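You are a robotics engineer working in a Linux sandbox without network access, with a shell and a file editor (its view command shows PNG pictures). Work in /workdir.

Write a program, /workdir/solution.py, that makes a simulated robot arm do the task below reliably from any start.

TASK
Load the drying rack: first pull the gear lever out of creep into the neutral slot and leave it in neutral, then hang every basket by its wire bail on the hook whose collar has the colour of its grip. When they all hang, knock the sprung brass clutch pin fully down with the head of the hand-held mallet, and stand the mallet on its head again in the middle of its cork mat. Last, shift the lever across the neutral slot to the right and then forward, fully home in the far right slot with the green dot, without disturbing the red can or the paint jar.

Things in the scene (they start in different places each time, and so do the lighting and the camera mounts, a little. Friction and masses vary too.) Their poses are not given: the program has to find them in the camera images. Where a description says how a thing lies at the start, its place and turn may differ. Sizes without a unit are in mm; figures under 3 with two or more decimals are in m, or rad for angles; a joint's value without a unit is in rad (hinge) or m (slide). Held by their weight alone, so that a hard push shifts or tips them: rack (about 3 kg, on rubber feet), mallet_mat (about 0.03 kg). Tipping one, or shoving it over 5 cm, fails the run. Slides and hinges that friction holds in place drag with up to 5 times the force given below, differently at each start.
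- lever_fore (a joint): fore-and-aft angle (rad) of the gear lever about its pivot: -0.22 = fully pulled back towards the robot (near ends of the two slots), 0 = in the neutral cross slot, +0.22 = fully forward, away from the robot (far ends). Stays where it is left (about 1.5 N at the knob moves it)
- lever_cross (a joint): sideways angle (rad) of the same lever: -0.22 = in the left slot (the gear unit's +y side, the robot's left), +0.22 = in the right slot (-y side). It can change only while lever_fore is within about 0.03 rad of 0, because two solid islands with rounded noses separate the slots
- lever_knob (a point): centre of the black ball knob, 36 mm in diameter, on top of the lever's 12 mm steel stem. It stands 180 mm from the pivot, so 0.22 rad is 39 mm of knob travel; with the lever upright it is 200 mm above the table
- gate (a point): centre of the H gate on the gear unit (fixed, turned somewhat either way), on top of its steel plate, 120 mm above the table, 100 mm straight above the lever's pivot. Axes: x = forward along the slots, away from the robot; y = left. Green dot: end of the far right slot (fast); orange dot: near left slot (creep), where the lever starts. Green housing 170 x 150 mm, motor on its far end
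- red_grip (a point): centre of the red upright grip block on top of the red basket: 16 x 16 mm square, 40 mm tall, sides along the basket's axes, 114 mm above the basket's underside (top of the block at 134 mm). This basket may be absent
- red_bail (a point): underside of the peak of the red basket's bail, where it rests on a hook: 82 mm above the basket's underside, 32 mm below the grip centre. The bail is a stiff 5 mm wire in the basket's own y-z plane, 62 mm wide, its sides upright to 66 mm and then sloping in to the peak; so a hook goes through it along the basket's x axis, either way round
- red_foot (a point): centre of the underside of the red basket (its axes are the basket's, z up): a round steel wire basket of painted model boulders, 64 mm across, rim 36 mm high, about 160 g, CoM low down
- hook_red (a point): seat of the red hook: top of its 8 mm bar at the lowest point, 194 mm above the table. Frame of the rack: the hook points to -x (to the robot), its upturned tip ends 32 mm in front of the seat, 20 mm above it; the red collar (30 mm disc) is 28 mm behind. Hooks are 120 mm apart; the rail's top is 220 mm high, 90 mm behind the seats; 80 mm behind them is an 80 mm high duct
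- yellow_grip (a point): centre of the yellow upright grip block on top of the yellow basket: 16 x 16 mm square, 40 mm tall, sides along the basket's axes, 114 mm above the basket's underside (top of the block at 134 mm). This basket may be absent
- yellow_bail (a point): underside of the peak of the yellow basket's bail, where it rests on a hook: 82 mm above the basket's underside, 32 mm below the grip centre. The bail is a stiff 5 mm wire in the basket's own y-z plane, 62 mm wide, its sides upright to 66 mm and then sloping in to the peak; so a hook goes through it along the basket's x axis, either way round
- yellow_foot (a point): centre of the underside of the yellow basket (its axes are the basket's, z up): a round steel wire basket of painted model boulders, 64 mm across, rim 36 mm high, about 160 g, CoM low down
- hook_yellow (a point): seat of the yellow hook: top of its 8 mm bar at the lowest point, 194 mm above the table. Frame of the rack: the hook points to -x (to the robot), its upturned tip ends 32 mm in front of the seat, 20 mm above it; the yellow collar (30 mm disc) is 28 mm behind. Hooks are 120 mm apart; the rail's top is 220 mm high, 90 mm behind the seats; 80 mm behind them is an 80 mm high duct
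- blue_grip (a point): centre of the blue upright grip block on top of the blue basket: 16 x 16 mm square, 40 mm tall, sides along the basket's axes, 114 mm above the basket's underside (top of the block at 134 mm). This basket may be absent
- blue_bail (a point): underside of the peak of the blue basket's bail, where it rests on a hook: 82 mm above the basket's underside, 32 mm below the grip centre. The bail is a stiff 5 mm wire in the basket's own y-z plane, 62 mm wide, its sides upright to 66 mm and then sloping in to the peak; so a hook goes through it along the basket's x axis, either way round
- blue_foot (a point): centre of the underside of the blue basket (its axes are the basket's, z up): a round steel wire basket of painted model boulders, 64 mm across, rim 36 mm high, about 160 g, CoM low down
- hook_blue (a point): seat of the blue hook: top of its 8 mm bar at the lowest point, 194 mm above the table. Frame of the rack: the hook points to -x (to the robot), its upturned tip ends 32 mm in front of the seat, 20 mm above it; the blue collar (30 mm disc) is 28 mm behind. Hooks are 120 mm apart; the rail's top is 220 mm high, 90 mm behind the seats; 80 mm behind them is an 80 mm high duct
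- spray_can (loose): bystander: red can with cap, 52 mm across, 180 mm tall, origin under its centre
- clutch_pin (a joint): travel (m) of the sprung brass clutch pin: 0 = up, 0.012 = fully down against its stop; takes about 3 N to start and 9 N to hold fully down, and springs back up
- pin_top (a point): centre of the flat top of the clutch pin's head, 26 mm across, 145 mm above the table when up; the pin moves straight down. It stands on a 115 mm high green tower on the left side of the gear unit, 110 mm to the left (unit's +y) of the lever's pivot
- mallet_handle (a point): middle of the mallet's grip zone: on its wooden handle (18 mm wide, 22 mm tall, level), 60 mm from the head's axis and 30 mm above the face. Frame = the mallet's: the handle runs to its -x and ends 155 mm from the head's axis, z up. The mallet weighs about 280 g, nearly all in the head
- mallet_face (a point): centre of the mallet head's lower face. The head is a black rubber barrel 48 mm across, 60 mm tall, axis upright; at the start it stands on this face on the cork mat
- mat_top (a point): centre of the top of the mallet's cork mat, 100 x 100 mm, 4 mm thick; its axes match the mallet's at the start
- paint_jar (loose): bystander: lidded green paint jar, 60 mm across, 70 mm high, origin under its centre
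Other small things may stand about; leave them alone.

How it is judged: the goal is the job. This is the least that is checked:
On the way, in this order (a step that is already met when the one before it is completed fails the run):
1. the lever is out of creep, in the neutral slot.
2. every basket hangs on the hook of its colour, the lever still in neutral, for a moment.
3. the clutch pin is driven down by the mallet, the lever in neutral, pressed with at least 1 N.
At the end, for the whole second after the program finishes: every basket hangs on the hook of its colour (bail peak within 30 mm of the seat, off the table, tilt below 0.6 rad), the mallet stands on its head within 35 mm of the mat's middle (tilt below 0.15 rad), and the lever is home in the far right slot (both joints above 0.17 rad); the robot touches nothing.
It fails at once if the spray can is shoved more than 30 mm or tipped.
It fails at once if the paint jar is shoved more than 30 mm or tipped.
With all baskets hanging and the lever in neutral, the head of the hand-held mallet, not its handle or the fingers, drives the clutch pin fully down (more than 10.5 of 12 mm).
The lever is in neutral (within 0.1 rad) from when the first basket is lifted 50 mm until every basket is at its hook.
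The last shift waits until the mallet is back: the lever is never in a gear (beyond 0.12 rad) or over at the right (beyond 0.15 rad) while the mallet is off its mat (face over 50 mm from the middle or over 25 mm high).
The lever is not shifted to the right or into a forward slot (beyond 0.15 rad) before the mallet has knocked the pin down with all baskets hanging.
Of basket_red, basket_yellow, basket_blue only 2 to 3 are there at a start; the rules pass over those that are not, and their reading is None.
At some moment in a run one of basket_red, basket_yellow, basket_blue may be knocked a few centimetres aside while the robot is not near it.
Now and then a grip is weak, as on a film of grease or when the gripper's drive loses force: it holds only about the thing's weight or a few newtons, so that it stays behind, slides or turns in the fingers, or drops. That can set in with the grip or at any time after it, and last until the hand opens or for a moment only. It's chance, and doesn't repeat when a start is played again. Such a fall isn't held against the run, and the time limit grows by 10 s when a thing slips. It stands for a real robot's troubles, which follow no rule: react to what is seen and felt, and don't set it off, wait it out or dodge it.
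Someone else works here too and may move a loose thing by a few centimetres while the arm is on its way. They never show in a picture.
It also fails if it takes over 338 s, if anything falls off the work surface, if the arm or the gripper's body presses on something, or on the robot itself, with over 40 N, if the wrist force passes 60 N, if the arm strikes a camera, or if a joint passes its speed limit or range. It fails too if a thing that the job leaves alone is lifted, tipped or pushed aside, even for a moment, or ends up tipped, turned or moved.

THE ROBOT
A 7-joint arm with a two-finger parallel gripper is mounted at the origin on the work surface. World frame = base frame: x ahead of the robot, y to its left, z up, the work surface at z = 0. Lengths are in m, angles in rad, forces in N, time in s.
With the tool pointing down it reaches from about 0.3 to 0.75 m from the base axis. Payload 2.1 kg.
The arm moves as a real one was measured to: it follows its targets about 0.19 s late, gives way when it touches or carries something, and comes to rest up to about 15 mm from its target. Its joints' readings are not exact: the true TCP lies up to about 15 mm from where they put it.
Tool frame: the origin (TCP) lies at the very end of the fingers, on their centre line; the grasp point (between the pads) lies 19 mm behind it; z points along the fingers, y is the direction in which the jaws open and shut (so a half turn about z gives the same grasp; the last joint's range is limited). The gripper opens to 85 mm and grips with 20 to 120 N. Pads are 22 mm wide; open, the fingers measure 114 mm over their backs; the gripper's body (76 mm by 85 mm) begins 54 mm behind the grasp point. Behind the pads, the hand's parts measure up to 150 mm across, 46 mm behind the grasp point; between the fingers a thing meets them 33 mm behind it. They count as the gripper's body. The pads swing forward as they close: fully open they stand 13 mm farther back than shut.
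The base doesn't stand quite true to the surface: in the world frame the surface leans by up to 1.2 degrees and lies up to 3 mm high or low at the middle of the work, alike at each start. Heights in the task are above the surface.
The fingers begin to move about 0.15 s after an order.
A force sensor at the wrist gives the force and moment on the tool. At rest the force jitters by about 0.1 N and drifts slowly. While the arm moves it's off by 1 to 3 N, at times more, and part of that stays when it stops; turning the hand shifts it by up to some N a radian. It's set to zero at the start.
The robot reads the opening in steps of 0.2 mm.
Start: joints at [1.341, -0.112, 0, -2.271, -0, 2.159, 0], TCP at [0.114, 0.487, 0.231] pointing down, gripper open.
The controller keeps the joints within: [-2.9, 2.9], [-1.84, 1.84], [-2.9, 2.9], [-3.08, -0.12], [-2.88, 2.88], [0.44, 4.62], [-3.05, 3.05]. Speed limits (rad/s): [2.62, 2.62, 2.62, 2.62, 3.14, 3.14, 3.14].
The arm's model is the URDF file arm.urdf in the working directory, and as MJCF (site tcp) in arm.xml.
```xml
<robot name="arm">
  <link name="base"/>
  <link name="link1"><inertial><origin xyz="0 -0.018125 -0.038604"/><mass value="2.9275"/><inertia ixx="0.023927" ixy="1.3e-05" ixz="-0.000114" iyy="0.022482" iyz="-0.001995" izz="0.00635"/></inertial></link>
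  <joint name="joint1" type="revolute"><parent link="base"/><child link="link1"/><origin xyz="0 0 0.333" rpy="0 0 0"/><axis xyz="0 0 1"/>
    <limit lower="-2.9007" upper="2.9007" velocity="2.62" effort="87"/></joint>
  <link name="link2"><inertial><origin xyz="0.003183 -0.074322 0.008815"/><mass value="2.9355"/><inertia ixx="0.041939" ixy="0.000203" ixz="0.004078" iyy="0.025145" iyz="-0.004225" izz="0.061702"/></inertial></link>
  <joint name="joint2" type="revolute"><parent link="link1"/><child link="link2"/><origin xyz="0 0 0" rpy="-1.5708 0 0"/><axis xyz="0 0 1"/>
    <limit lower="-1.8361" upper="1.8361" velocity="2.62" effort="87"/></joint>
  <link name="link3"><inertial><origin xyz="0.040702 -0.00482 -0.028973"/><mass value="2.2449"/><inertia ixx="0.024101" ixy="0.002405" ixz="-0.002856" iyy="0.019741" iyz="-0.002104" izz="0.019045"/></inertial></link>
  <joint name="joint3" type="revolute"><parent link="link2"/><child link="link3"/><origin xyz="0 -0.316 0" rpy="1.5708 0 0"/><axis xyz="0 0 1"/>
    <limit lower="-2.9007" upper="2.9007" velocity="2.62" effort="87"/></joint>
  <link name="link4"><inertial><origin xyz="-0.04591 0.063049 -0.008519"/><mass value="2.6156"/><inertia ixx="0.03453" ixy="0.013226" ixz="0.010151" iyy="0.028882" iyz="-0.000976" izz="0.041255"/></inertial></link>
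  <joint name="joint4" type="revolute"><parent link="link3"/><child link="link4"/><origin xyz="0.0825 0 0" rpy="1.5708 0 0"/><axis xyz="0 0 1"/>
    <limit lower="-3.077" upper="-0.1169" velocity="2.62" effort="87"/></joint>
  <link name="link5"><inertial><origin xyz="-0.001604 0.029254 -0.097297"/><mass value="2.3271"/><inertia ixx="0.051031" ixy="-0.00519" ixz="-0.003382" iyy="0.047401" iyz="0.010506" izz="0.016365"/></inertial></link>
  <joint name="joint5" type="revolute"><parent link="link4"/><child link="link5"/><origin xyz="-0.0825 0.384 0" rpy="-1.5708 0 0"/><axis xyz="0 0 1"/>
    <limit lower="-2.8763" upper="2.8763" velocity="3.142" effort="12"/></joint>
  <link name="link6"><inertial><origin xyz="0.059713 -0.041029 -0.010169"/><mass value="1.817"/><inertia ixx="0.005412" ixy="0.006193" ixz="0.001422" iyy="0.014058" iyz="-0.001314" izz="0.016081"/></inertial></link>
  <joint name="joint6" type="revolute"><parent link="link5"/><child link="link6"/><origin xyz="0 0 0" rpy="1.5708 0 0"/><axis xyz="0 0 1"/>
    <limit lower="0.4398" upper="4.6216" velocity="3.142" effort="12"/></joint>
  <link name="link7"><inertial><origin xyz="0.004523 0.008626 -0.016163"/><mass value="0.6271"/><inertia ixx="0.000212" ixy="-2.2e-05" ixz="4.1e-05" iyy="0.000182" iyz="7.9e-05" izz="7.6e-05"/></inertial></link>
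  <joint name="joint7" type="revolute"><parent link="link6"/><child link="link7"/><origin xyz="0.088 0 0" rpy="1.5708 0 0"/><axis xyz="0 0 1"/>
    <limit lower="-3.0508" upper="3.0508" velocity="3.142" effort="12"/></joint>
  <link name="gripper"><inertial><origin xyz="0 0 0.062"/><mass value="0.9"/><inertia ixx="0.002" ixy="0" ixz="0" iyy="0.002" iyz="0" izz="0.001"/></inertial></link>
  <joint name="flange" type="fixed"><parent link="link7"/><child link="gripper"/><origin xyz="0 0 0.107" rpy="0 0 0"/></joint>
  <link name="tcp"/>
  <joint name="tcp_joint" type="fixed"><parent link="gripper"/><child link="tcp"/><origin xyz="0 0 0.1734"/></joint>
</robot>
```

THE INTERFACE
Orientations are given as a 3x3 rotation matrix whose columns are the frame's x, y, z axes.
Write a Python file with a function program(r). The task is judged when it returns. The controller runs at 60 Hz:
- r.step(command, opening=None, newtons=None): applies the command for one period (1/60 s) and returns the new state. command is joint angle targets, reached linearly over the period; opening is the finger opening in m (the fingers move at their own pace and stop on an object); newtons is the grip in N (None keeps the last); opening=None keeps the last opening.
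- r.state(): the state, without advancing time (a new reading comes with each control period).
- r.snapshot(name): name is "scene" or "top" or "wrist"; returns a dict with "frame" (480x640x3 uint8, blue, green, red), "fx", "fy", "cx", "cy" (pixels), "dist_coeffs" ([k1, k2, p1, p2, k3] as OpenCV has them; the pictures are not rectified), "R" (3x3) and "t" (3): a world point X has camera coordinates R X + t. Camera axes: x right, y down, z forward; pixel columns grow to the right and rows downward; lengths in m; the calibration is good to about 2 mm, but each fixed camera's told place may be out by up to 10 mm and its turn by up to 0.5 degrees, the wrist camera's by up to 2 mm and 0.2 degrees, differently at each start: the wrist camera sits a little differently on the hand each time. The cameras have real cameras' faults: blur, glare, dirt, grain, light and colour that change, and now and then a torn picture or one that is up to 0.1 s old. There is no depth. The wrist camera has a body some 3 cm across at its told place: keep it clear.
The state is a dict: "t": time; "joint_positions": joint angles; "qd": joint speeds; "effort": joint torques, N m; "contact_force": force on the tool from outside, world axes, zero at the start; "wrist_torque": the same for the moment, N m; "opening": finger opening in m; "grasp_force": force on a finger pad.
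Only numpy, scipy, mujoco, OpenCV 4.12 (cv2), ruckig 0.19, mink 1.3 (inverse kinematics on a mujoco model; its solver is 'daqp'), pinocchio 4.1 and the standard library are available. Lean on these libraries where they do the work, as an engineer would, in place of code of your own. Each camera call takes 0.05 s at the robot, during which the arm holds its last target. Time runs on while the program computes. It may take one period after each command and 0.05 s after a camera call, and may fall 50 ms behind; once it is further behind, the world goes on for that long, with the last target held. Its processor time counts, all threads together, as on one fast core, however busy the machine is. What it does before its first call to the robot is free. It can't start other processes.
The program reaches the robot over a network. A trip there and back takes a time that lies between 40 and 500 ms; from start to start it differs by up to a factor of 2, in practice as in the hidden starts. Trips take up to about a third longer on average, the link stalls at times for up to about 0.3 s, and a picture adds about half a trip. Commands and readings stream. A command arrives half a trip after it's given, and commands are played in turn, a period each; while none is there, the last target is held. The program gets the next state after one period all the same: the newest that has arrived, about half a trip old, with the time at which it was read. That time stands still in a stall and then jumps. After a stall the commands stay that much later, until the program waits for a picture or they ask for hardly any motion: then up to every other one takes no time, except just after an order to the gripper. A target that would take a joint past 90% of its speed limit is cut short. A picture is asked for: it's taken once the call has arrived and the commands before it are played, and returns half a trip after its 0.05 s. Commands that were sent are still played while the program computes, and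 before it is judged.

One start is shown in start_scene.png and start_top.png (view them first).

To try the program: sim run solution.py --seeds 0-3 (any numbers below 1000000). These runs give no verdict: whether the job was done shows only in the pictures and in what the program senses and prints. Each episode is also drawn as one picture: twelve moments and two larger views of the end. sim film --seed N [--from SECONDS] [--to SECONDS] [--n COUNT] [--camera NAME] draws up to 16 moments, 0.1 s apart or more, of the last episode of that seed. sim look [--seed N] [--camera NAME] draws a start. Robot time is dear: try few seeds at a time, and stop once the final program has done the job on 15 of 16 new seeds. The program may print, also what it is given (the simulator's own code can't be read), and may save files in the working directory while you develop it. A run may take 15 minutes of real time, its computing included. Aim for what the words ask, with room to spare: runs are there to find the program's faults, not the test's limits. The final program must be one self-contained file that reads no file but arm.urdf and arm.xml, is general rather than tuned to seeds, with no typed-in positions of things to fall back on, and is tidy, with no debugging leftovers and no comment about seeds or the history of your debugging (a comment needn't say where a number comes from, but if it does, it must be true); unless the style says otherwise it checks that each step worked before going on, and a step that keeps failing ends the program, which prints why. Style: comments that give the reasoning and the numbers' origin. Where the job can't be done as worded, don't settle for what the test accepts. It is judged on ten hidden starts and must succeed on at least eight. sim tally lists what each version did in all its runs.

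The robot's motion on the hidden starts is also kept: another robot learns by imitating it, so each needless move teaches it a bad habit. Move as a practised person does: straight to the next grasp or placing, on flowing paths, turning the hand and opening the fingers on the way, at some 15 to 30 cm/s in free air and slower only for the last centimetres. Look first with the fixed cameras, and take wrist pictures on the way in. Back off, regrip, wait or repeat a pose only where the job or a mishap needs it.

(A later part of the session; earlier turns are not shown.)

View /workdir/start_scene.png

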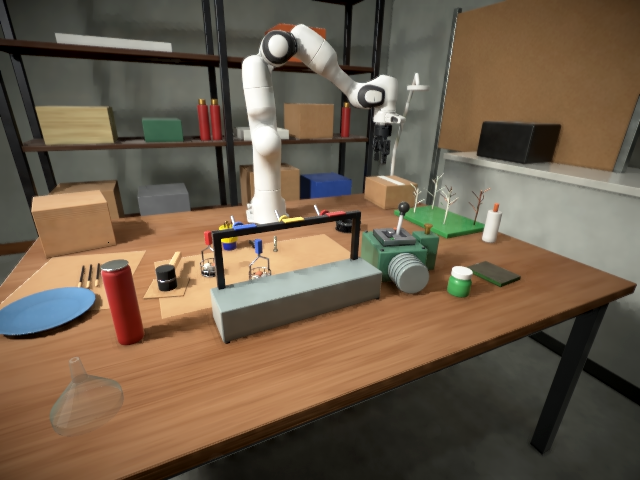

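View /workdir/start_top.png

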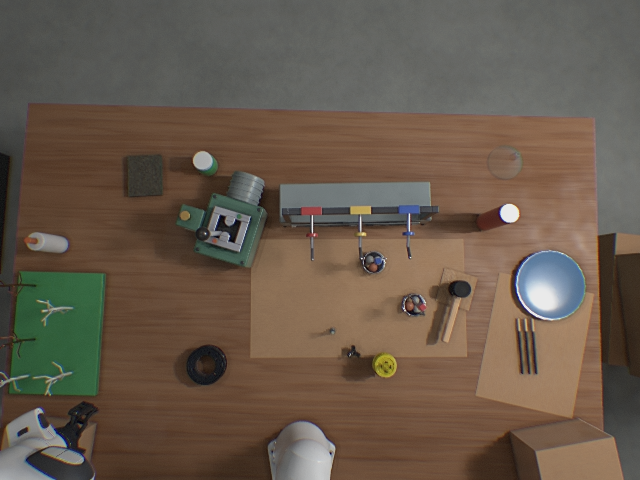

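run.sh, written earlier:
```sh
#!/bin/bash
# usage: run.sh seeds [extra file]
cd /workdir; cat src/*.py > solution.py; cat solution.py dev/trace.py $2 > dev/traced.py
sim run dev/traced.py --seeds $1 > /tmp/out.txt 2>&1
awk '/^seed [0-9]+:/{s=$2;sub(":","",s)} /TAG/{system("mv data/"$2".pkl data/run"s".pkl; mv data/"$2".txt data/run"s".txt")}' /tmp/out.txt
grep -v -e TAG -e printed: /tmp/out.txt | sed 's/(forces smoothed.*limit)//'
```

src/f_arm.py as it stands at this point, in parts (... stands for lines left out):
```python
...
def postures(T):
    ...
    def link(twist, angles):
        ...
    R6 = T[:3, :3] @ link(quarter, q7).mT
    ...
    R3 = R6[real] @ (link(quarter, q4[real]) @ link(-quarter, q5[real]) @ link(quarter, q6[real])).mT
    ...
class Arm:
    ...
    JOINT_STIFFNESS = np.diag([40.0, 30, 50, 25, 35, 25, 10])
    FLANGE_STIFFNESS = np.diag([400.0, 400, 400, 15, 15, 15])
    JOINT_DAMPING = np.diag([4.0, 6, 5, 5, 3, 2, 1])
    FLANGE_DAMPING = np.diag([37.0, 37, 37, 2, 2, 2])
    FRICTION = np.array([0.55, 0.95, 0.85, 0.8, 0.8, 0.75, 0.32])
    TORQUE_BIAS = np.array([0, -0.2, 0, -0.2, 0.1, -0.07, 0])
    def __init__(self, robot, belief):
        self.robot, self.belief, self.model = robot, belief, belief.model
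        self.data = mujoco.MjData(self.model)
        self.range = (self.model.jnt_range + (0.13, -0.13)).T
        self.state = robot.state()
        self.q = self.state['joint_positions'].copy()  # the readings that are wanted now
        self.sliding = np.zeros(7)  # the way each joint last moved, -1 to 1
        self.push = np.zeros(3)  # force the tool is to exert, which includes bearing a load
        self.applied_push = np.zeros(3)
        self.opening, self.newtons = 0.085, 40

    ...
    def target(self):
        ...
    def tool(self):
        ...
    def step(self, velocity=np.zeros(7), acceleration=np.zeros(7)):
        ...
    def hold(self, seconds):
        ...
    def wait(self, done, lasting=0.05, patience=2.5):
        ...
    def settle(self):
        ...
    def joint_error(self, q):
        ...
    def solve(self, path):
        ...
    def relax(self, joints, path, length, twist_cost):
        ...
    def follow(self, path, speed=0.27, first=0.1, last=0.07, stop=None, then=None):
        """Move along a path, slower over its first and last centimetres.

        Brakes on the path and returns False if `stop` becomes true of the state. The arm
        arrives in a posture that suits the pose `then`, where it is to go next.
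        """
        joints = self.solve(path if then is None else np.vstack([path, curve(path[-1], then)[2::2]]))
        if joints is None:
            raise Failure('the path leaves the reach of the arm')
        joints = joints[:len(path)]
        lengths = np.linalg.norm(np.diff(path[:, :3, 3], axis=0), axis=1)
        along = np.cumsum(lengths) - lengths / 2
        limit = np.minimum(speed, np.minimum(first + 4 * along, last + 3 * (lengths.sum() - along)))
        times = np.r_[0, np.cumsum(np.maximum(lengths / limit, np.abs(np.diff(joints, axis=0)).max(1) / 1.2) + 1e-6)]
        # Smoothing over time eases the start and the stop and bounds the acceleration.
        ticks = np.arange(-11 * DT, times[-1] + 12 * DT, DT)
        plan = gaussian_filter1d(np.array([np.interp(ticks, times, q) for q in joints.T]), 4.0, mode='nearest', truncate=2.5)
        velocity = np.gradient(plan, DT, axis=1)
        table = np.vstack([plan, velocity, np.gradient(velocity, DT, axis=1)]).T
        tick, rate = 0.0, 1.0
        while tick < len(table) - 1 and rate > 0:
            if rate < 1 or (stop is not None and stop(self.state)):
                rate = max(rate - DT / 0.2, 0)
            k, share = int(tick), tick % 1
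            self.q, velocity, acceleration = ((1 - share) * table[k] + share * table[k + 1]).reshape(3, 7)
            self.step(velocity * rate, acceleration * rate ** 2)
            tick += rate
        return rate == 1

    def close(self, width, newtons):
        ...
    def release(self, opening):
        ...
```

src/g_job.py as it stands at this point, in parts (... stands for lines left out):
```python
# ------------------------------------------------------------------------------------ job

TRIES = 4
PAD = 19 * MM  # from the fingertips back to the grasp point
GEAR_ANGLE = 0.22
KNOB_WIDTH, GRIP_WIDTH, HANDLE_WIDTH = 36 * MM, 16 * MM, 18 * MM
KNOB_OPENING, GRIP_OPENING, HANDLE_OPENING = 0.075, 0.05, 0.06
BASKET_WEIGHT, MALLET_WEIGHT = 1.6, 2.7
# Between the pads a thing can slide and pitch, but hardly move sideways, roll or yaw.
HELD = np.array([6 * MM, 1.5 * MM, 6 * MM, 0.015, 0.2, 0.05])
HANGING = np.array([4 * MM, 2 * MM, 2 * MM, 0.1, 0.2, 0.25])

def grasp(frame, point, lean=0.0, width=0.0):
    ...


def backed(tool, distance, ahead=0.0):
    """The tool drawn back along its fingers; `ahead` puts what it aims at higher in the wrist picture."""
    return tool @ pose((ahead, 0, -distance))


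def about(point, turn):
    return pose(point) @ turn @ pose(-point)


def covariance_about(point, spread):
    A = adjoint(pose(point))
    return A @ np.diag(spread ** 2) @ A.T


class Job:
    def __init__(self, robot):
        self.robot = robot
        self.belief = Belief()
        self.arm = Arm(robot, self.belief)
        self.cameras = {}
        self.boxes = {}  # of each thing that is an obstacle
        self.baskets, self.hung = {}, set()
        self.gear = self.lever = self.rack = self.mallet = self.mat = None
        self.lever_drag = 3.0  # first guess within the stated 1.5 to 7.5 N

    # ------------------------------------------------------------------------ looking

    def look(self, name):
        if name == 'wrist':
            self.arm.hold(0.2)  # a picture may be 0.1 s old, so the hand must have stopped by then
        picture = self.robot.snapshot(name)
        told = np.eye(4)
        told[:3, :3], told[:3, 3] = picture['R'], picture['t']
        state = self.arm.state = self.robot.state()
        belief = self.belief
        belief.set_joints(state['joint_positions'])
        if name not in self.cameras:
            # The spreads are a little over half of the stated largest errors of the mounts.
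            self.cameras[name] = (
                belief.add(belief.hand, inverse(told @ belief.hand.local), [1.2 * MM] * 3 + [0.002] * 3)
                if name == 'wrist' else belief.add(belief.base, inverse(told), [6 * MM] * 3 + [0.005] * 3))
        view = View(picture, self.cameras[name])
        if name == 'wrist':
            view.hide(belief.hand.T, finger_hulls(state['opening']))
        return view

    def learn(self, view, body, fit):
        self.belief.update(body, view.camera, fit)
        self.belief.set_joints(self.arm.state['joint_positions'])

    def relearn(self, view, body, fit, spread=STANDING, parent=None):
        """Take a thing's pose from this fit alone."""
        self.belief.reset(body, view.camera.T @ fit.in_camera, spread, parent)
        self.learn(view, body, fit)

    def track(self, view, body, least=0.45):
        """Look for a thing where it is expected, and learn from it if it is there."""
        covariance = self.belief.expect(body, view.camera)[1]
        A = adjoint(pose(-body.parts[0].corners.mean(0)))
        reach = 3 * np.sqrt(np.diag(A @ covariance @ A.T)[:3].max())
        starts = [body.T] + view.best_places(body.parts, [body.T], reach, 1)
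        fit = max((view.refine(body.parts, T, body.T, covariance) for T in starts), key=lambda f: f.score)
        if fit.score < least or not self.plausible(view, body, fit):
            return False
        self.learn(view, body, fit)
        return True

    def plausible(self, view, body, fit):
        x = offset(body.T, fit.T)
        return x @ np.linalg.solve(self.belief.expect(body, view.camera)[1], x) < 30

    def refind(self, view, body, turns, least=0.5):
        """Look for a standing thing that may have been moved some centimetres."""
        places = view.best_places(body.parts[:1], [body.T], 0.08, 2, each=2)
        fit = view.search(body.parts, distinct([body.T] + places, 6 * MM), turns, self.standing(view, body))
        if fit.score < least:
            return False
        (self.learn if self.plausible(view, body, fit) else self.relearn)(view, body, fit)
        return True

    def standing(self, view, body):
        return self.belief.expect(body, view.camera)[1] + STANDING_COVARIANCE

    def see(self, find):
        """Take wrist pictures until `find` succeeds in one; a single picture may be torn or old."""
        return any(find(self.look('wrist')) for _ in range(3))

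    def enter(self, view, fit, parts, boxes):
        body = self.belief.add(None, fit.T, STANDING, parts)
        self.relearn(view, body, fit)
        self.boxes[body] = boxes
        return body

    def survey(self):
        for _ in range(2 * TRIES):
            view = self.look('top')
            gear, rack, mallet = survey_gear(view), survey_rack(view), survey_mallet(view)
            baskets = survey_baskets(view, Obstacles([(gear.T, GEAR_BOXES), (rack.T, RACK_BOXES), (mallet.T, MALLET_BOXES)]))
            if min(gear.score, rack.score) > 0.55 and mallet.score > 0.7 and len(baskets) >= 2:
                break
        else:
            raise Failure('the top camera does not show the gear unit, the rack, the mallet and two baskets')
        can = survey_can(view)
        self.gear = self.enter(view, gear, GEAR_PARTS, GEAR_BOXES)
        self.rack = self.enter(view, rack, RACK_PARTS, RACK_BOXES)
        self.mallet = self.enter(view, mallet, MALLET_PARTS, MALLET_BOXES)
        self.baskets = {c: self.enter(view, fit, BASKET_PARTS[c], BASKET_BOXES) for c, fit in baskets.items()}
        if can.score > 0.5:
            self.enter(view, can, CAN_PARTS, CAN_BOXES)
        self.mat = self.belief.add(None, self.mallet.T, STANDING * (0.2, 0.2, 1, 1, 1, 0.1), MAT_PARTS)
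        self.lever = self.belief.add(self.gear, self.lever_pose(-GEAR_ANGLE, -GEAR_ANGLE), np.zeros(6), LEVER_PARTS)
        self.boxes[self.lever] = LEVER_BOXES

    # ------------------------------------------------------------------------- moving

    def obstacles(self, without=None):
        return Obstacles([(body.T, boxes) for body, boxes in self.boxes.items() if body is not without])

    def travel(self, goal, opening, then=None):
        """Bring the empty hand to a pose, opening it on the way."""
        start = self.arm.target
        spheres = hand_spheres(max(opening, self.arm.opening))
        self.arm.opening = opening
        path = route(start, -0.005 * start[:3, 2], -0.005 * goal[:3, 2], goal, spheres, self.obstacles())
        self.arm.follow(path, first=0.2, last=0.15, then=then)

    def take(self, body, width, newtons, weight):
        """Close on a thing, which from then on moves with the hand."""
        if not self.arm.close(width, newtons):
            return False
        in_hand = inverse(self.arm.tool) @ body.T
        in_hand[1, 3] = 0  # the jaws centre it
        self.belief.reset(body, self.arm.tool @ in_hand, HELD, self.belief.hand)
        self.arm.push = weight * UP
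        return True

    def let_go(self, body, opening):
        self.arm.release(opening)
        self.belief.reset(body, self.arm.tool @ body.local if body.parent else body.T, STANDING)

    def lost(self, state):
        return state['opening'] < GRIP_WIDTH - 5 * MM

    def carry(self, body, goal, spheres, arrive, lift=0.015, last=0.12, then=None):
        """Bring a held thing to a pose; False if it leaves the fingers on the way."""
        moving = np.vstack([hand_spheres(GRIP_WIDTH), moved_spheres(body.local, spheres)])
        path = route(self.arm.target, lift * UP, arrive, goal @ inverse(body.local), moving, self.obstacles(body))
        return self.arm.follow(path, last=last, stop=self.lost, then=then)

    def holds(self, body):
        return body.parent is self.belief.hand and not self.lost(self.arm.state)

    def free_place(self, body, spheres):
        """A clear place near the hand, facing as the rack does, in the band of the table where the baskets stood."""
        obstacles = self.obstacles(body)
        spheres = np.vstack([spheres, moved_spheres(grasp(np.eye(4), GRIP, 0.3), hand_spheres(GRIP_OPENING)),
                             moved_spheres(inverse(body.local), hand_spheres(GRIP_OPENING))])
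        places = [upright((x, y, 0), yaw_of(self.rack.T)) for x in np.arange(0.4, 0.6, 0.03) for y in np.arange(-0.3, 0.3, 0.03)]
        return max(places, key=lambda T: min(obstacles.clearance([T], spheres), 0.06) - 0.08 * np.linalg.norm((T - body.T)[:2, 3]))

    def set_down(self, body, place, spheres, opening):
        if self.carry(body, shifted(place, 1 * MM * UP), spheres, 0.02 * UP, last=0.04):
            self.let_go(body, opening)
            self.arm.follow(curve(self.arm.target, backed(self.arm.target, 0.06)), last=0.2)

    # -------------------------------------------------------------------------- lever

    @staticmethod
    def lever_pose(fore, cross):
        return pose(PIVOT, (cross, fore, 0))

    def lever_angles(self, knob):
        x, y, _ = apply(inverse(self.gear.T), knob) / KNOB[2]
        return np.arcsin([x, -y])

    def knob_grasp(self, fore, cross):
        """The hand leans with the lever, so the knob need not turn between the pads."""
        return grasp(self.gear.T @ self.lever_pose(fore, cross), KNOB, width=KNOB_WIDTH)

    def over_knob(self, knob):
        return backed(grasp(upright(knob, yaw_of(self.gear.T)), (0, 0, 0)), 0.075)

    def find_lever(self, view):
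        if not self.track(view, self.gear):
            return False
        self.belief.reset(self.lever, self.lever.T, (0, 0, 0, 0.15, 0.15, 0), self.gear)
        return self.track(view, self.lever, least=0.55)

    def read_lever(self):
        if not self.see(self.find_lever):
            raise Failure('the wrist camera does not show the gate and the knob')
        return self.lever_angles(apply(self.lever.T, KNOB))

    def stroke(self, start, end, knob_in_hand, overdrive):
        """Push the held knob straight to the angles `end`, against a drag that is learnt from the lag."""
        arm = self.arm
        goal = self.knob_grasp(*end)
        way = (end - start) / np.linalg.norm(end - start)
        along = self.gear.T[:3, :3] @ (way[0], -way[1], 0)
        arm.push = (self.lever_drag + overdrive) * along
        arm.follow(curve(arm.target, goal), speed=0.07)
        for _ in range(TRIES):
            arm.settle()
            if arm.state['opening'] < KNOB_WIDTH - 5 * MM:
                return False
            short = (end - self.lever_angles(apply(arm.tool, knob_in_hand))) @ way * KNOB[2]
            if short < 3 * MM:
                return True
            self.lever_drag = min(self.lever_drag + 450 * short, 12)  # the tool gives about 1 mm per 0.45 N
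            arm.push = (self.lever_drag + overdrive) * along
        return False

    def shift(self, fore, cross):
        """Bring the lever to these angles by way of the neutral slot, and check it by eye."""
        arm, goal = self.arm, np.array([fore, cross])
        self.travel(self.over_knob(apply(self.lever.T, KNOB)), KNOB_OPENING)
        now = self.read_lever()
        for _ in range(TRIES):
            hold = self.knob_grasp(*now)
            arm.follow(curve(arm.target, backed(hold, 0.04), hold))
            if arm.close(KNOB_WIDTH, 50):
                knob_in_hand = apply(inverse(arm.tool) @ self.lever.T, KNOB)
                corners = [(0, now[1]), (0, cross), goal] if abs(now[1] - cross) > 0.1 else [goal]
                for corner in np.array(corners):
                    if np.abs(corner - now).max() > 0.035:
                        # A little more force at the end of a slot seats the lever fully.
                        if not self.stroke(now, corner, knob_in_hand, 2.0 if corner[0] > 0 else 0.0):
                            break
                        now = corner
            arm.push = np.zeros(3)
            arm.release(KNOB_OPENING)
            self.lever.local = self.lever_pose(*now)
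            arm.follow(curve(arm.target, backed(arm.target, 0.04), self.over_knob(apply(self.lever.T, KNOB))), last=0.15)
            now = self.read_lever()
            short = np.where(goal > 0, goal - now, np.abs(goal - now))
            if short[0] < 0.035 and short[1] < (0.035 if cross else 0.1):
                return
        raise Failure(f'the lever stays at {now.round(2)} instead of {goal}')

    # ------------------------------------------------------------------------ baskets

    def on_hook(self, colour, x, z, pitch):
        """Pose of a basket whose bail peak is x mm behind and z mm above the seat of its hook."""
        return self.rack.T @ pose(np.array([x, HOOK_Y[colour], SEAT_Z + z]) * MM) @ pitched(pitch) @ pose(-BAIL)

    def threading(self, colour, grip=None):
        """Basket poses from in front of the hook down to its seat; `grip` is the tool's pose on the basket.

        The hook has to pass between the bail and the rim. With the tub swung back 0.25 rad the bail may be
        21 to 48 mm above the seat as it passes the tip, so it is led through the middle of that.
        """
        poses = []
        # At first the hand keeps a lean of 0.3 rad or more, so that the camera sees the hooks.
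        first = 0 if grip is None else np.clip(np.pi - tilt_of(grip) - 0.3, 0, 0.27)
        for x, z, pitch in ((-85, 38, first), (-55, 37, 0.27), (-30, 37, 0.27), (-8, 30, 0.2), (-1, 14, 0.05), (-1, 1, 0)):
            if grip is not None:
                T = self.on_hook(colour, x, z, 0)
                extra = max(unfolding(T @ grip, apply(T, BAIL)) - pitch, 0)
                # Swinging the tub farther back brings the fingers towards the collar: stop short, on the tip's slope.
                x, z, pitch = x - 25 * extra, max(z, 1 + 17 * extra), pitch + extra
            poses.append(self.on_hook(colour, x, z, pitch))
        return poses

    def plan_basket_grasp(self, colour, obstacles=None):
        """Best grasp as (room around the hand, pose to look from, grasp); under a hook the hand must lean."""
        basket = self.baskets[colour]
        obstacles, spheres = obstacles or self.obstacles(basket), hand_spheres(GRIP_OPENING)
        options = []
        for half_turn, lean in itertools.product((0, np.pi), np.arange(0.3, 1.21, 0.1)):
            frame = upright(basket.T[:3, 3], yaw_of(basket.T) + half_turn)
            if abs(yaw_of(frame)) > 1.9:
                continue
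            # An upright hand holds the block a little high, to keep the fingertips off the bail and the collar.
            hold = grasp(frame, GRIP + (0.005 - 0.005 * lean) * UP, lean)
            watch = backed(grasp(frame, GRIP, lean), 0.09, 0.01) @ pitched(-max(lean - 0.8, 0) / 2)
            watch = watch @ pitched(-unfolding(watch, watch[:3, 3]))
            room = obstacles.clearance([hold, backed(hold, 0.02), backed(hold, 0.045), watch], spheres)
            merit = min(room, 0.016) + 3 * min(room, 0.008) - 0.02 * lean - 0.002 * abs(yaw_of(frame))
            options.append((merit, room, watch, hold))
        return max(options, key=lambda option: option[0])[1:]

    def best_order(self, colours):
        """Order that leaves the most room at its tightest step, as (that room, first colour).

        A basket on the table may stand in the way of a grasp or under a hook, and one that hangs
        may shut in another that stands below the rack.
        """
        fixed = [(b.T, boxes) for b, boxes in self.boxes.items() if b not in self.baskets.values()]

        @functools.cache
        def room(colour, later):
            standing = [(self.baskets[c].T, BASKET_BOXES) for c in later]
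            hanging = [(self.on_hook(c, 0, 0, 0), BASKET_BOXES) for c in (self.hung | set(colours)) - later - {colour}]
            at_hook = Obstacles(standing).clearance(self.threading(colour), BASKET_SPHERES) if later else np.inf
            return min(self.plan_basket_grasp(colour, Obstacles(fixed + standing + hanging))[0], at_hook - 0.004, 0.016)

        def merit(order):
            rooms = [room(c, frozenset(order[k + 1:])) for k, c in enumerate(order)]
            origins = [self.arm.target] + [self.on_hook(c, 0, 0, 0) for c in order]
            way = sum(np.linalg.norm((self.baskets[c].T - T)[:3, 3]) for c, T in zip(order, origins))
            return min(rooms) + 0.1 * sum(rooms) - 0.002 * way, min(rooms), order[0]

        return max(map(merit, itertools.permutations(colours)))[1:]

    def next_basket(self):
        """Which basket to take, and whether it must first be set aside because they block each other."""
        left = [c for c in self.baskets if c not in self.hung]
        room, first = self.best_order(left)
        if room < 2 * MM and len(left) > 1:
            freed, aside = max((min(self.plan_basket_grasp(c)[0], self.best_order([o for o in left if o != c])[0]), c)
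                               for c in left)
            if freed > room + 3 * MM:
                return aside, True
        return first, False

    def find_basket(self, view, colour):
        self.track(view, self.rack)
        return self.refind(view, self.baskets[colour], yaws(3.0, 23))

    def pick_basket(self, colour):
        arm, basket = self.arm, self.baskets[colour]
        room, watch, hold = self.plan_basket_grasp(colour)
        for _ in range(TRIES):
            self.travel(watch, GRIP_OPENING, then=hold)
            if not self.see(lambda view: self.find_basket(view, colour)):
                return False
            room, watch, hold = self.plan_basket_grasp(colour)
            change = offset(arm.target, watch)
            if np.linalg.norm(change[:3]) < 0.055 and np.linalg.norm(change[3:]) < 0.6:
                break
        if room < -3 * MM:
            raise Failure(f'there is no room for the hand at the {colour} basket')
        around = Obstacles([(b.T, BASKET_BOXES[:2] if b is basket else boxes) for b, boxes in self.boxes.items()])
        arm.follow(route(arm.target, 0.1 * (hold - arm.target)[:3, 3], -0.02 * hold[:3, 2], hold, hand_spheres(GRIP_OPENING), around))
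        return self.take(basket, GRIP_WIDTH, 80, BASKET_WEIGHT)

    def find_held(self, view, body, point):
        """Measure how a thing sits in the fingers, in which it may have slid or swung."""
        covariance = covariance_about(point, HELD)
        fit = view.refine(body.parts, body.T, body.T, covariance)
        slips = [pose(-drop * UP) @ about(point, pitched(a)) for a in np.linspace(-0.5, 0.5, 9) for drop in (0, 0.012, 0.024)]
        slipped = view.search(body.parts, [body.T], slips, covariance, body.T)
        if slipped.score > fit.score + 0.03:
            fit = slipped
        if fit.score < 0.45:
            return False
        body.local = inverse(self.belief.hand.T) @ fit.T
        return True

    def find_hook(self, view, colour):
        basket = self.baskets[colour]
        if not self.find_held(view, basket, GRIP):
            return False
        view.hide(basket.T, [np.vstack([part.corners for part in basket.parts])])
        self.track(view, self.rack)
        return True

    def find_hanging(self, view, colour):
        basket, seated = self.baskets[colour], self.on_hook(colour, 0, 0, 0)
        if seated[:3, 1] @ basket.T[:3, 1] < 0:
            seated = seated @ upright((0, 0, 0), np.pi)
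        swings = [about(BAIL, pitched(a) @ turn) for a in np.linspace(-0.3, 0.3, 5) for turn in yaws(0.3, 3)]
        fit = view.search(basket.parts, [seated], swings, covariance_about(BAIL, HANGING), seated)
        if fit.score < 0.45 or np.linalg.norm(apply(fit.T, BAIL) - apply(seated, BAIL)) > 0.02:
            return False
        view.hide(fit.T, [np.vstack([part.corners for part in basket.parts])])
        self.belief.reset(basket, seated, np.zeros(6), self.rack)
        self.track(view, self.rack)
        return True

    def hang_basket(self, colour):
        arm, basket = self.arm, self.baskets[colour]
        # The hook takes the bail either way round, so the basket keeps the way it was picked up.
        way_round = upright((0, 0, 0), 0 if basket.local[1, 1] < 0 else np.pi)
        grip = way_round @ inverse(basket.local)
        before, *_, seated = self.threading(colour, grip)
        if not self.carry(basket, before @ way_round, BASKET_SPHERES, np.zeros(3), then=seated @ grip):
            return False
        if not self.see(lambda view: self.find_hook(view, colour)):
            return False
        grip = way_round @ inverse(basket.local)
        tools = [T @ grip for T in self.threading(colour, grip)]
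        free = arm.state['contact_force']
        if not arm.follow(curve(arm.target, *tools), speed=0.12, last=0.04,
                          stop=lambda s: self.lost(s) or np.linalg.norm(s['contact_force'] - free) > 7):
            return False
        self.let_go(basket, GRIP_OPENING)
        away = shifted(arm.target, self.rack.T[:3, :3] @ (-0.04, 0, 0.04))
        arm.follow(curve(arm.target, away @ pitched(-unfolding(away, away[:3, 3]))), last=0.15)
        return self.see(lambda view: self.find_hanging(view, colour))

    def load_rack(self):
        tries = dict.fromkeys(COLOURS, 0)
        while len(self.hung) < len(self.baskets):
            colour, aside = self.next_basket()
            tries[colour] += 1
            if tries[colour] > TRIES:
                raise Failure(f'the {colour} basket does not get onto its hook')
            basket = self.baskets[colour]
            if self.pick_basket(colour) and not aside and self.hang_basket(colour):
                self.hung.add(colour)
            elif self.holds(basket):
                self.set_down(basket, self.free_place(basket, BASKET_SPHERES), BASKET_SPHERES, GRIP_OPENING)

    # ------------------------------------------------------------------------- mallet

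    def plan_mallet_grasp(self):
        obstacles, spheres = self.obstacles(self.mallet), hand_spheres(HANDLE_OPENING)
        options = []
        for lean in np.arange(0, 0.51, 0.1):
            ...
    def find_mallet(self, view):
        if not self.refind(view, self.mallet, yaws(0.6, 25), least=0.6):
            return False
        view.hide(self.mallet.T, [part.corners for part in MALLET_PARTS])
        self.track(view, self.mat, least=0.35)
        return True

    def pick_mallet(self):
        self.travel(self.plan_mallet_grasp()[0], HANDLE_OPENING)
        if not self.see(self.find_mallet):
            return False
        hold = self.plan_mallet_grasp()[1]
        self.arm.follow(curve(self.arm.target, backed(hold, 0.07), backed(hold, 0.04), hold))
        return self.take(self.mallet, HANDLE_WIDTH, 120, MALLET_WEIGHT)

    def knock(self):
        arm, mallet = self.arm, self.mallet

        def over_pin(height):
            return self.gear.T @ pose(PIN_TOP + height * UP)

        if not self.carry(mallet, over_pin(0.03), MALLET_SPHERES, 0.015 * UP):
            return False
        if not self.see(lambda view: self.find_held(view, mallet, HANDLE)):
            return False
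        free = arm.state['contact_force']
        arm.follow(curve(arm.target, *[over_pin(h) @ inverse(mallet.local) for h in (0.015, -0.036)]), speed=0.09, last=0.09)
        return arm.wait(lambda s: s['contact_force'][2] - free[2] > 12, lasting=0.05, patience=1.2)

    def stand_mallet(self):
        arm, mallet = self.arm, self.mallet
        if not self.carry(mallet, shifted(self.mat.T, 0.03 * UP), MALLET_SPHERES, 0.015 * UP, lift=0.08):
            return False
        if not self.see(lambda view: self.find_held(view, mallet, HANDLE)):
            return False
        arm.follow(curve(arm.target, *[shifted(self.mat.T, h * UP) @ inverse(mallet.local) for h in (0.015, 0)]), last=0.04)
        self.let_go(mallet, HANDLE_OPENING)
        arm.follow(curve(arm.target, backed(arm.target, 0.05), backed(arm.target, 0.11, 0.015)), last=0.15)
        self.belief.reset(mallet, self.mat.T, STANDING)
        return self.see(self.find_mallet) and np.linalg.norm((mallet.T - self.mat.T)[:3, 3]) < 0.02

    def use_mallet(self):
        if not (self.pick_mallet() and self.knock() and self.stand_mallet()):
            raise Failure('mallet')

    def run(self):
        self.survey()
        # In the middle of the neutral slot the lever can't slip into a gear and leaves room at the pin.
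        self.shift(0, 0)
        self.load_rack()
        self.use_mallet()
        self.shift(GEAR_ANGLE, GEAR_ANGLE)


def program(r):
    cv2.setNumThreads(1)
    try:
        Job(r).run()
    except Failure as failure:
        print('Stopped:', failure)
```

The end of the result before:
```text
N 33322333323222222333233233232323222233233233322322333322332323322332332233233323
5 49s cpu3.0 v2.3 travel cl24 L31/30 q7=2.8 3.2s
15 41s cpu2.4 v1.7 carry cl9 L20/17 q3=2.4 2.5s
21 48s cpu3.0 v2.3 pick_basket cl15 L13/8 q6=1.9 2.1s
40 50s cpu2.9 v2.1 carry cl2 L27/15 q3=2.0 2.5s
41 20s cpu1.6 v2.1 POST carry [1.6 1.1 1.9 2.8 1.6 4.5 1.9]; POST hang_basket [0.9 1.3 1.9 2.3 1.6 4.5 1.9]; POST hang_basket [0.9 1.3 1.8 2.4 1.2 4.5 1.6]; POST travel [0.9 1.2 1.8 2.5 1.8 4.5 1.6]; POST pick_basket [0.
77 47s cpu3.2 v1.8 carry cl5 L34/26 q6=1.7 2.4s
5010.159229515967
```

```bash
cd /workdir; export OMP_NUM_THREADS=1; python - <<'E'
f='src/f_arm.py';s=open(f).read()
s=s.replace("(0.13, -0.13)).T\n","(0.13, -0.13)).T\n        self.range[1, [1, 5]] = 0.85, 4.1  # beyond these the elbow sinks towards the table and the wrist turns over\n")
s=s.replace("""        joints = self.solve(path if then is None else np.vstack([path, curve(path[-1], then)[2::2]]))
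        if joints is None:
            raise Failure('the path leaves the reach of the arm')
""","""        joints = None if then is None else self.solve(np.vstack([path, curve(path[-1], then)[2::2]]))
        if joints is None:
            joints = self.solve(path)
        if joints is None:
            raise Failure('the path leaves the reach of the arm')
""")
open(f,'w').write(s)

f='src/g_job.py';s=open(f).read()
def cut(a,b,new):
    global s
    i=s.index(a);j=s.index(b,i);s=s[:i]+new+s[j:]
cut("    def survey(self):","        self.lever = self.belief.add",'''    def survey(self):
        baskets = {}
        for attempt in range(2 * TRIES):
            view = self.look('top')
            gear, rack, mallet = survey_gear(view), survey_rack(view), survey_mallet(view)
            if min(gear.score, rack.score) > 0.55 and mallet.score > 0.7:
                baskets |= survey_baskets(view, Obstacles([(gear.T, GEAR_BOXES), (rack.T, RACK_BOXES), (mallet.T, MALLET_BOXES)]))
                if len(baskets) >= (2 if attempt else 3):  # one picture is not enough to rule out a third basket
                    break
        else:
            raise Failure('the top camera does not show the gear unit, the rack, the mallet and two baskets')
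        can = survey_can(view)
        self.gear = self.enter(view, gear, GEAR_PARTS, GEAR_BOXES)
        self.rack = self.enter(view, rack, RACK_PARTS, RACK_BOXES)
        self.mallet = self.enter(view, mallet, MALLET_PARTS, MALLET_BOXES)
        self.baskets = {c: self.enter(view, fit, BASKET_PARTS[c], BASKET_BOXES) for c, fit in baskets.items()}
        if can.score > 0.5:
            self.enter(view, can, CAN_PARTS, CAN_BOXES)
        # Cork hardly shows on the paper from above; until it is seen closely the mat is where the mallet stood.
        stand = self.enter(view, mallet, (), [])
        self.mat = self.belief.add(stand, np.eye(4), (7 * MM, 7 * MM, 0, 0, 0, 0.04), MAT_PARTS)
''')
cut("    def obstacles(self","    # -------------------------------------------------------------------------- lever",'''    def obstacles(self, without=None):
        return Obstacles([(body.T, boxes) for body, boxes in self.boxes.items() if body is not without])

    def spheres(self, body):
        return MALLET_SPHERES if body is self.mallet else BASKET_SPHERES

    def travel(self, goal, opening, then=None):
        """Bring the empty hand to a pose, opening it on the way."""
        start = self.arm.target
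        spheres = hand_spheres(max(opening, self.arm.opening))
        self.arm.opening = opening
        path = route(start, -0.005 * start[:3, 2], -0.005 * goal[:3, 2], goal, spheres, self.obstacles())
        self.arm.follow(path, first=0.2, last=0.15, then=then)

    def back_off(self, distance=0.06):
        away = backed(self.arm.target, distance)
        self.arm.follow(curve(self.arm.target, away @ pitched(-unfolding(away, away[:3, 3]))), last=0.2)

    def take(self, body, approach, width, newtons):
        """Move in and close on a thing, which from then on moves with the hand."""
        arm = self.arm
        opening, free = arm.opening, arm.state['contact_force']
        if not (arm.follow(approach, stop=lambda s: np.linalg.norm(s['contact_force'] - free) > 12) and arm.close(width, newtons)):
            arm.release(opening)
            self.back_off()
            return False
        in_hand = inverse(arm.tool) @ body.T
        self.belief.reset(body, arm.tool @ in_hand, HELD, self.belief.hand)
        arm.push = (MALLET_WEIGHT if body is self.mallet else BASKET_WEIGHT) * UP
        self.last_held, self.taken_from = arm.state['joint_positions'], body.T
        return True

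    def let_go(self, body, opening):
        self.arm.release(opening)
        self.belief.reset(body, self.arm.tool @ body.local, STANDING)

    def lost(self, state):
        """True once the fingers have shut on nothing."""
        if state['opening'] < GRIP_WIDTH - 5 * MM:
            return True
        self.last_held = state['joint_positions']
        return False

    def holds(self, body):
        return body.parent is self.belief.hand and not self.lost(self.arm.state)

    def carry(self, body, goal, lift=0.015, lower=0.015, last=0.12, then=None):
        """Bring a held thing to a pose; False if it leaves the fingers on the way."""
        moving = np.vstack([hand_spheres(GRIP_WIDTH), moved_spheres(body.local, self.spheres(body))])
        path = route(self.arm.target, lift * UP, lower * UP, goal @ inverse(body.local), moving, self.obstacles(body))
        return self.arm.follow(path, last=last, stop=self.lost, then=then)

    # ------------------------------------------------------------------------ mishaps

    def set_aside(self, body):
        """Stand a held thing upright in the nearest clear place, well within the arm's reach."""
        obstacles, tool = self.obstacles(body), inverse(body.local)
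        spheres = np.vstack([self.spheres(body), moved_spheres(tool, hand_spheres(GRIP_OPENING))])
        headroom = np.array([[0, 0, 0.2, 0.06]])  # for the next grasp
        yaw = yaw_of(self.rack.T) - yaw_of(-tool)
        places = [upright((x, y, 2 * MM), yaw) for x in np.arange(0.42, 0.62, 0.03) for y in np.arange(-0.4, 0.4, 0.03)]
        place = max(places, key=lambda T: min(obstacles.clearance([T], np.vstack([spheres, headroom])), 0.04)
                    - 0.08 * np.linalg.norm((T - body.T)[:2, 3]) - unfolding(T @ tool, T[:3, 3]))
        if self.carry(body, place, lift=0.03, lower=0.03, last=0.04):
            self.let_go(body, self.arm.state['opening'] + 0.03)
            self.back_off()

    def give_up_hold(self, body):
        """After a slip: take the thing to stand below where it left the fingers."""
        self.arm.opening, self.arm.push = GRIP_OPENING, np.zeros(3)
        self.belief.set_joints(self.last_held)
        stayed = body.T[2, 3] - self.taken_from[2, 3] < 0.05 and np.linalg.norm((body.T - self.taken_from)[:2, 3]) < 0.05
        self.belief.reset(body, self.taken_from if stayed else upright(body.T[:3, 3] * (1, 1, 0), yaw_of(body.T)), STANDING)
        if not stayed:
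            self.search_for(body)

    def find_fallen(self, view, body):
        if view.camera.parent is self.belief.hand:
            self.track(view, self.rack)
        others = self.obstacles(body)
        fit = (search_mallet if body is self.mallet else search_basket)(view, body.parts, body.T, others)
        if fit is None:
            return False
        self.relearn(view, body, fit, STANDING if tilt_of(fit.T) < 0.2 else LYING)
        return True

    def search_for(self, body):
        """Look down on where a thing went missing; failing that, clear the top camera's view and use that."""
        above = grasp(upright(body.T[:3, 3] * (1, 1, 0), 0), (-0.02, 0, 0.3))
        above[:2, 3] *= np.clip(1, *np.array([0.33, 0.65]) / np.linalg.norm(above[:2, 3]))
        self.travel(above, 0.085)
        if self.see(lambda view: self.find_fallen(view, body)):
            return
        side = -1.0 if body.T[1, 3] > 0.1 else 1.0
        self.travel(grasp(upright((0, 0, 0), side), (0.45, 0, 0.32)), 0.085)
        if not any(self.find_fallen(self.look('top'), body) for _ in range(3)):
            raise Failure('a thing that slipped or was moved can not be found again')

    def stand_up(self, body, holds, width):
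        """Right a thing that lies on its side, with the best of these grasps (in its own frame)."""
        obstacles, spheres = self.obstacles(body), hand_spheres(width + 0.03)

        def merit(hold):
            T = body.T @ hold
            above_table = (moved_spheres(T, spheres) @ (0, 0, 1, -1)).min()
            room = min(obstacles.clearance([T, backed(T, 0.04), backed(T, 0.09)], spheres), above_table + 0.005, 0.012)
            return room - 0.005 * (1 + T[2, 2]) - 0.01 * max(abs(yaw_of(-T)) - 1.4, 0)

        hold = max(holds, key=merit)
        if merit(hold) < -0.005:
            raise Failure('there is no room for the hand at a thing that fell')
        self.travel(backed(body.T @ hold, 0.09, 0.01), width + 0.03, then=body.T @ hold)
        self.see(lambda view: self.track(view, body))
        T = body.T @ hold
        if self.take(body, curve(self.arm.target, backed(T, 0.05), T), width, 100):
            self.set_aside(body)

''')
s=s.replace("        self.lever_drag = 3.0","        self.last_held = self.taken_from = None  # joints when the load was last felt; pose it was taken in\n        self.lever_drag = 3.0")
cut("    def pick_basket(self","    def find_hook(",'''    def pick_basket(self, colour):
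        arm, basket = self.arm, self.baskets[colour]
        room, watch, hold = self.plan_basket_grasp(colour)
        for _ in range(TRIES):
            self.travel(watch, GRIP_OPENING, then=hold)
            if not self.see(lambda view: self.find_basket(view, colour)):
                self.search_for(basket)
                return False
            room, watch, hold = self.plan_basket_grasp(colour)
            shift, turn = np.linalg.norm(offset(arm.target, watch).reshape(2, 3), axis=1)
            if shift < 0.07 and turn < 1.0:  # near enough to correct on the way in
                break
        if room < -4 * MM:
            raise Failure(f'there is no room for the hand at the {colour} basket')
        around = Obstacles([(b.T, BASKET_BOXES[:2] if b is basket else boxes) for b, boxes in self.boxes.items()])
        sideways = abs(offset(hold, arm.target)[1])
        approach = route(arm.target, 0.05 * (hold - arm.target)[:3, 3], -min(0.02 + sideways, 0.05) * hold[:3, 2],
                         hold, hand_spheres(GRIP_OPENING), around)
        return self.take(basket, approach, GRIP_WIDTH, 80)

    def find_held(self, view, body, point, slide):
        """Measure how a thing held at `point` sits in the fingers; it may have swung, or slid along `slide`."""
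        covariance = covariance_about(point, HELD)
        centred = shifted(body.T, -apply(body.local, point)[1] * self.belief.hand.T[:3, 1])  # by the jaws
        fit = view.search(body.parts, [centred], [np.eye(4)], covariance, centred)
        fit = max(fit, view.refine(body.parts, centred, centred, covariance), key=lambda f: f.score)
        if fit.score < (0.75 if body is self.mallet else 0.55):
            slips = [about(point, pitched(a)) @ pose(slide * k) for a in np.arange(-0.9, 0.91, 0.1) for k in range(4)]
            slipped = view.search(body.parts, [centred], slips, covariance)
            if slipped.score > fit.score + 0.05:
                fit = slipped
        if fit.score < 0.42:
            return False
        body.local = inverse(self.belief.hand.T) @ fit.T
        return True

''')
s=s.replace("self.find_held(view, basket, GRIP)","self.find_held(view, basket, GRIP, -0.009 * UP)").replace("""        view.hide(basket.T, [np.vstack([part.corners for part in basket.parts])])
        self.track(view, self.rack)
""","""        view.hide(basket.T, [np.vstack([part.corners for part in basket.parts])])
        self.track(view, self.rack, least=0.4)
""")
cut("        if not self.carry(basket, before @","    # ------------------------------------------------------------------------- mallet",'''        if not self.carry(basket, before @ way_round, lower=0, then=seated @ grip):
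            return False
        for _ in range(2):
            if not self.see(lambda view: self.lost(arm.state) or self.find_hook(view, colour)) or self.lost(arm.state):
                return False
            grip = way_round @ inverse(basket.local)
            path = curve(arm.target, *[T @ grip for T in self.threading(colour, grip)])
            free = arm.state['contact_force']
            if arm.follow(path, speed=0.13, last=0.04,
                          stop=lambda s: self.lost(s) or np.linalg.norm(s['contact_force'] - free) > 8) or self.lost(arm.state):
                break
            reached = np.linalg.norm((path - arm.target)[:, :3, 3], axis=1).argmin()
            arm.follow(curve(arm.target, *path[reached::-3], path[0]), speed=0.1)  # it caught on something
        else:
            return False
        self.let_go(basket, GRIP_OPENING)
        away = shifted(arm.target, self.rack.T[:3, :3] @ (-0.04, 0, 0.04))
        arm.follow(curve(arm.target, away @ pitched(-unfolding(away, away[:3, 3]))), last=0.15)
        if self.see(lambda view: self.find_hanging(view, colour)):
            return True
        basket.local = upright(basket.T[:3, 3] * (1, 1, 0), yaw_of(basket.T))
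        self.search_for(basket)
        return False

    def load_rack(self):
        tries = dict.fromkeys(COLOURS, 0)
        while len(self.hung) < len(self.baskets):
            colour, aside = self.next_basket()
            basket = self.baskets[colour]
            tries[colour] += 1
            if tries[colour] > TRIES + 2:
                raise Failure(f'the {colour} basket does not get onto its hook')
            if tilt_of(basket.T) > 0.5:
                self.stand_up(basket, [grasp(turn, GRIP, lean) for turn in yaws(np.pi, 5)[1:]
                                       for lean in (-1.0, -0.8, 0.8, 1.0)], GRIP_WIDTH)
            elif self.pick_basket(colour) and not aside and self.hang_basket(colour):
                self.hung.add(colour)
            elif self.holds(basket):
                self.set_aside(basket)
            if basket.parent is self.belief.hand:
                self.give_up_hold(basket)

''')
s=s.replace("""        room, first = self.best_order(left)
""","""        for colour in left:
            if tilt_of(self.baskets[colour].T) > 0.5:
                return colour, True
        room, first = self.best_order(left)
""").replace("must first be set aside because they block each other.","must first be set aside because it fell over or blocks another.")
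cut("    def pick_mallet(self","    def run(self",'''    def pick_mallet(self):
        self.travel(self.plan_mallet_grasp()[0], HANDLE_OPENING)
        if not self.see(self.find_mallet):
            self.search_for(self.mallet)
            return False
        hold = self.plan_mallet_grasp()[1]
        return self.take(self.mallet, curve(self.arm.target, backed(hold, 0.07), backed(hold, 0.04), hold), HANDLE_WIDTH, 120)

    def check_mallet(self):
        """Is it still held, and how? Its heavy head swings down in a weak grip."""
        return self.see(lambda view: self.lost(self.arm.state) or self.find_held(
            view, self.mallet, HANDLE, np.array([0.015, 0, 0]))) and self.holds(self.mallet)

    def knock(self):
        arm, mallet = self.arm, self.mallet

        def over_pin(height):
            return self.gear.T @ pose(PIN_TOP + height * UP)

        if not (self.carry(mallet, over_pin(0.05)) and self.check_mallet()):
            return False
        free = arm.state['contact_force'][2]

        def bottomed(state):
            return state['contact_force'][2] - free > 13  # the spring gives 9 N at most; the rest is the stop

        # The target lies 24 mm below the end of the pin's 12 mm travel; the soft arm turns that into about 17 N.
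        arm.follow(curve(arm.target, *[over_pin(h) @ inverse(mallet.local) for h in (0.035, 0.015, -0.036)]),
                   speed=0.12, last=0.09, stop=self.lost)
        down = arm.wait(bottomed, patience=1.0)
        if not down and self.holds(mallet):
            arm.push = (MALLET_WEIGHT - 6) * UP
            down = arm.wait(bottomed, patience=1.2)
            arm.push = MALLET_WEIGHT * UP
        miss = offset(over_pin(-0.012), arm.tool @ mallet.local)[:3]
        if down and np.linalg.norm(miss) < 0.012:
            return True
        arm.follow(curve(arm.target, shifted(arm.target, 0.1 * UP)))
        self.check_mallet()
        return False

    def stand_mallet(self):
        arm, mallet = self.arm, self.mallet
        pressing = self.obstacles(mallet).clearance([arm.target @ mallet.local], MALLET_SPHERES) < 0
        if not (self.carry(mallet, shifted(self.mat.T, 0.045 * UP), lift=0.08 if pressing else 0.015) and self.check_mallet()):
            return False
        if not arm.follow(curve(arm.target, *[shifted(self.mat.T, h * UP) @ inverse(mallet.local) for h in (0.03, 0.015, 0)]),
                          last=0.04, stop=self.lost):
            return False
        self.let_go(mallet, HANDLE_OPENING)
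        self.belief.reset(mallet, self.mat.T, STANDING)
        arm.follow(curve(arm.target, backed(arm.target, 0.05), self.plan_mallet_grasp()[0]), last=0.15)
        return self.see(self.find_mallet) and np.linalg.norm((mallet.T - self.mat.T)[:2, 3]) < 0.02

    def use_mallet(self):
        """A knock that fails is followed by a fresh grip, for which the mallet goes back to its mat."""
        mallet, knocked = self.mallet, False
        for _ in range(TRIES + 2):
            if tilt_of(mallet.T) > 0.5:
                # The jaws take the head's upper end from front and back, clear of the handle.
                self.stand_up(mallet, [backed(grasp(turn, 0.052 * UP, lean), 0.016) for turn in yaws(np.pi / 2, 2)
                                       for lean in (-0.8, 0.8)], HEAD_WIDTH)
            elif self.pick_mallet():
                knocked = knocked or self.knock()
                if self.holds(mallet) and self.stand_mallet() and knocked:
                    return
                if self.holds(mallet):
                    self.set_aside(mallet)
            if mallet.parent is self.belief.hand:
                self.give_up_hold(mallet)
        raise Failure('the mallet does not get back onto its mat' if knocked else 'the clutch pin does not go down')

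''')
s=s.replace("KNOB_WIDTH, GRIP_WIDTH, HANDLE_WIDTH = 36 * MM, 16 * MM, 18 * MM","KNOB_WIDTH, GRIP_WIDTH, HANDLE_WIDTH, HEAD_WIDTH = 36 * MM, 16 * MM, 18 * MM, 48 * MM")
i=s.index("def about(");j=s.index("class Job");helpers=s[i:j];s=s[:i]+s[j:]
open(f,'w').write(s)
open('src/a_head.py','a').write(helpers)
open('src/d_vision.py','a').write('''LYING = np.array([0.008, 0.008, 0.008, 0.2, 0.2, 0.2])


def best_fallen(view, parts, standing, lying, least, others):
    """The best fit among upright and lying guesses that does not sit inside another thing, or None."""
    fits = [view.search(parts, guesses, [np.eye(4)], np.diag(spread ** 2))
            for guesses, spread in ((standing, STANDING), (lying, LYING)) if guesses]
    fits = [fit for fit in fits if fit.score > least and fit.part_scores[:2].min() > 0.4
            and others.distances(apply(fit.T, [0.025 * UP]))[0][0] > 0.01]
    return max(fits, key=lambda fit: fit.score, default=None)


def search_basket(view, parts, near, others):
    """A basket that fell: it stands, or lies on its tub with the grip block pointing any way."""
    def places(part, T):
        found = view.best_places([part], [T], 0.25, 5, each=5)
        return [T for T in found if others.distances(apply(T, [part.corners.mean(0)]))[0][0] > 0.012][:2]

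    start = upright(near[:3, 3] * (1, 1, 0), 0)
    standing = [T @ turn for T in places(parts[0], start) + places(parts[1], start) for turn in yaws(3.0, 23)]
    on_side = pose(0.032 * UP) @ pitched(np.pi / 2) @ pose(-GRIP)
    headings = view.best_places(parts[:2], [start @ turn @ on_side for turn in yaws(3.05, 35)], 0.25, 3)
    return best_fallen(view, parts, standing, [T @ roll for T in headings for roll in yaws(3.0, 23)], 0.5, others)


def search_mallet(view, parts, near, others):
    """A mallet that fell: it stands on its face, or lies on its side.

    The head's ends look alike. It falls head first, which leaves its upper end pointing the way the mallet did.
    """
    start = upright(near[:3, 3] * (1, 1, 0), 0)
    lying = [start @ turn @ pose(0.024 * UP, (roll, 0, 0)) @ upright(-0.03 * UP, 0.06 * roll)
             for turn in yaws(3.1, 45) for roll in (-np.pi / 2, np.pi / 2)]
    groups = [start @ turn for turn in yaws(3.1, 45)], [T for T in lying if T[:3, 2] @ near[:3, 0] > 0]
    standing, lying = ([about(apply(T, 0.03 * UP), turn) @ T for T in view.best_places(parts, group, 0.25, 3)
                        for turn in yaws(0.1, 5)] for group in groups)
    return best_fallen(view, parts, standing, lying, 0.6, others)


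''')
f='src/e_paths.py';s=open(f).read()
open(f,'w').write(s)
E
python dev/t3.py | cut -c1-220; dev/run.sh 4,9,11,72
```

```text
seed 4: ran (65.07 s, 2.59 s of it while the program computed)
  peaks : {'wrist_N': 16.57, 'joint_speed': 0.46}
    63.5 DONE
seed 9: ran (60.78 s, 2.81 s of it while the program computed)
  peaks : {'wrist_N': 16.95, 'joint_speed': 0.46}; upsets: ['basket_red was moved 22 mm at 13.8 s', 'basket_blue knocked at 38.0 s']
    59.2 DONE
seed 11: ran (58.75 s, 2.92 s of it while the program computed)
  peaks : {'wrist_N': 18.75, 'joint_speed': 0.46}; upsets: ['basket_blue knocked at 26.2 s']
    57.3 DONE
seed 72: ran (77.13 s, 2.78 s of it while the program computed)
  peaks : {'wrist_N': 16.53, 'joint_speed': 0.44}; upsets: ['basket_red was moved 23 mm at 23.3 s', 'basket_yellow knocked at 33.3 s']
    75.5 DONE
seed 4 drawn, picture: /workdir/pics/film_11_4.png
seed 9 drawn, picture: /workdir/pics/film_11_9.png
seed 11 drawn, picture: /workdir/pics/film_11_11.png
seed 72 drawn, picture: /workdir/pics/film_11_72.png
4 run
Traceback (most recent call last):
  File "/workdir/dev/t3.py", line 36, in <module>
    sd0=J.set_down;J.set_down=lambda *a:(out.append('ASIDE') if a[0] is not J.mallet else 0,sd0(*a))[1];t=time.process_time()
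        ^^^^^^^^^^
AttributeError: 'Job' object has no attribute 'set_down'
```

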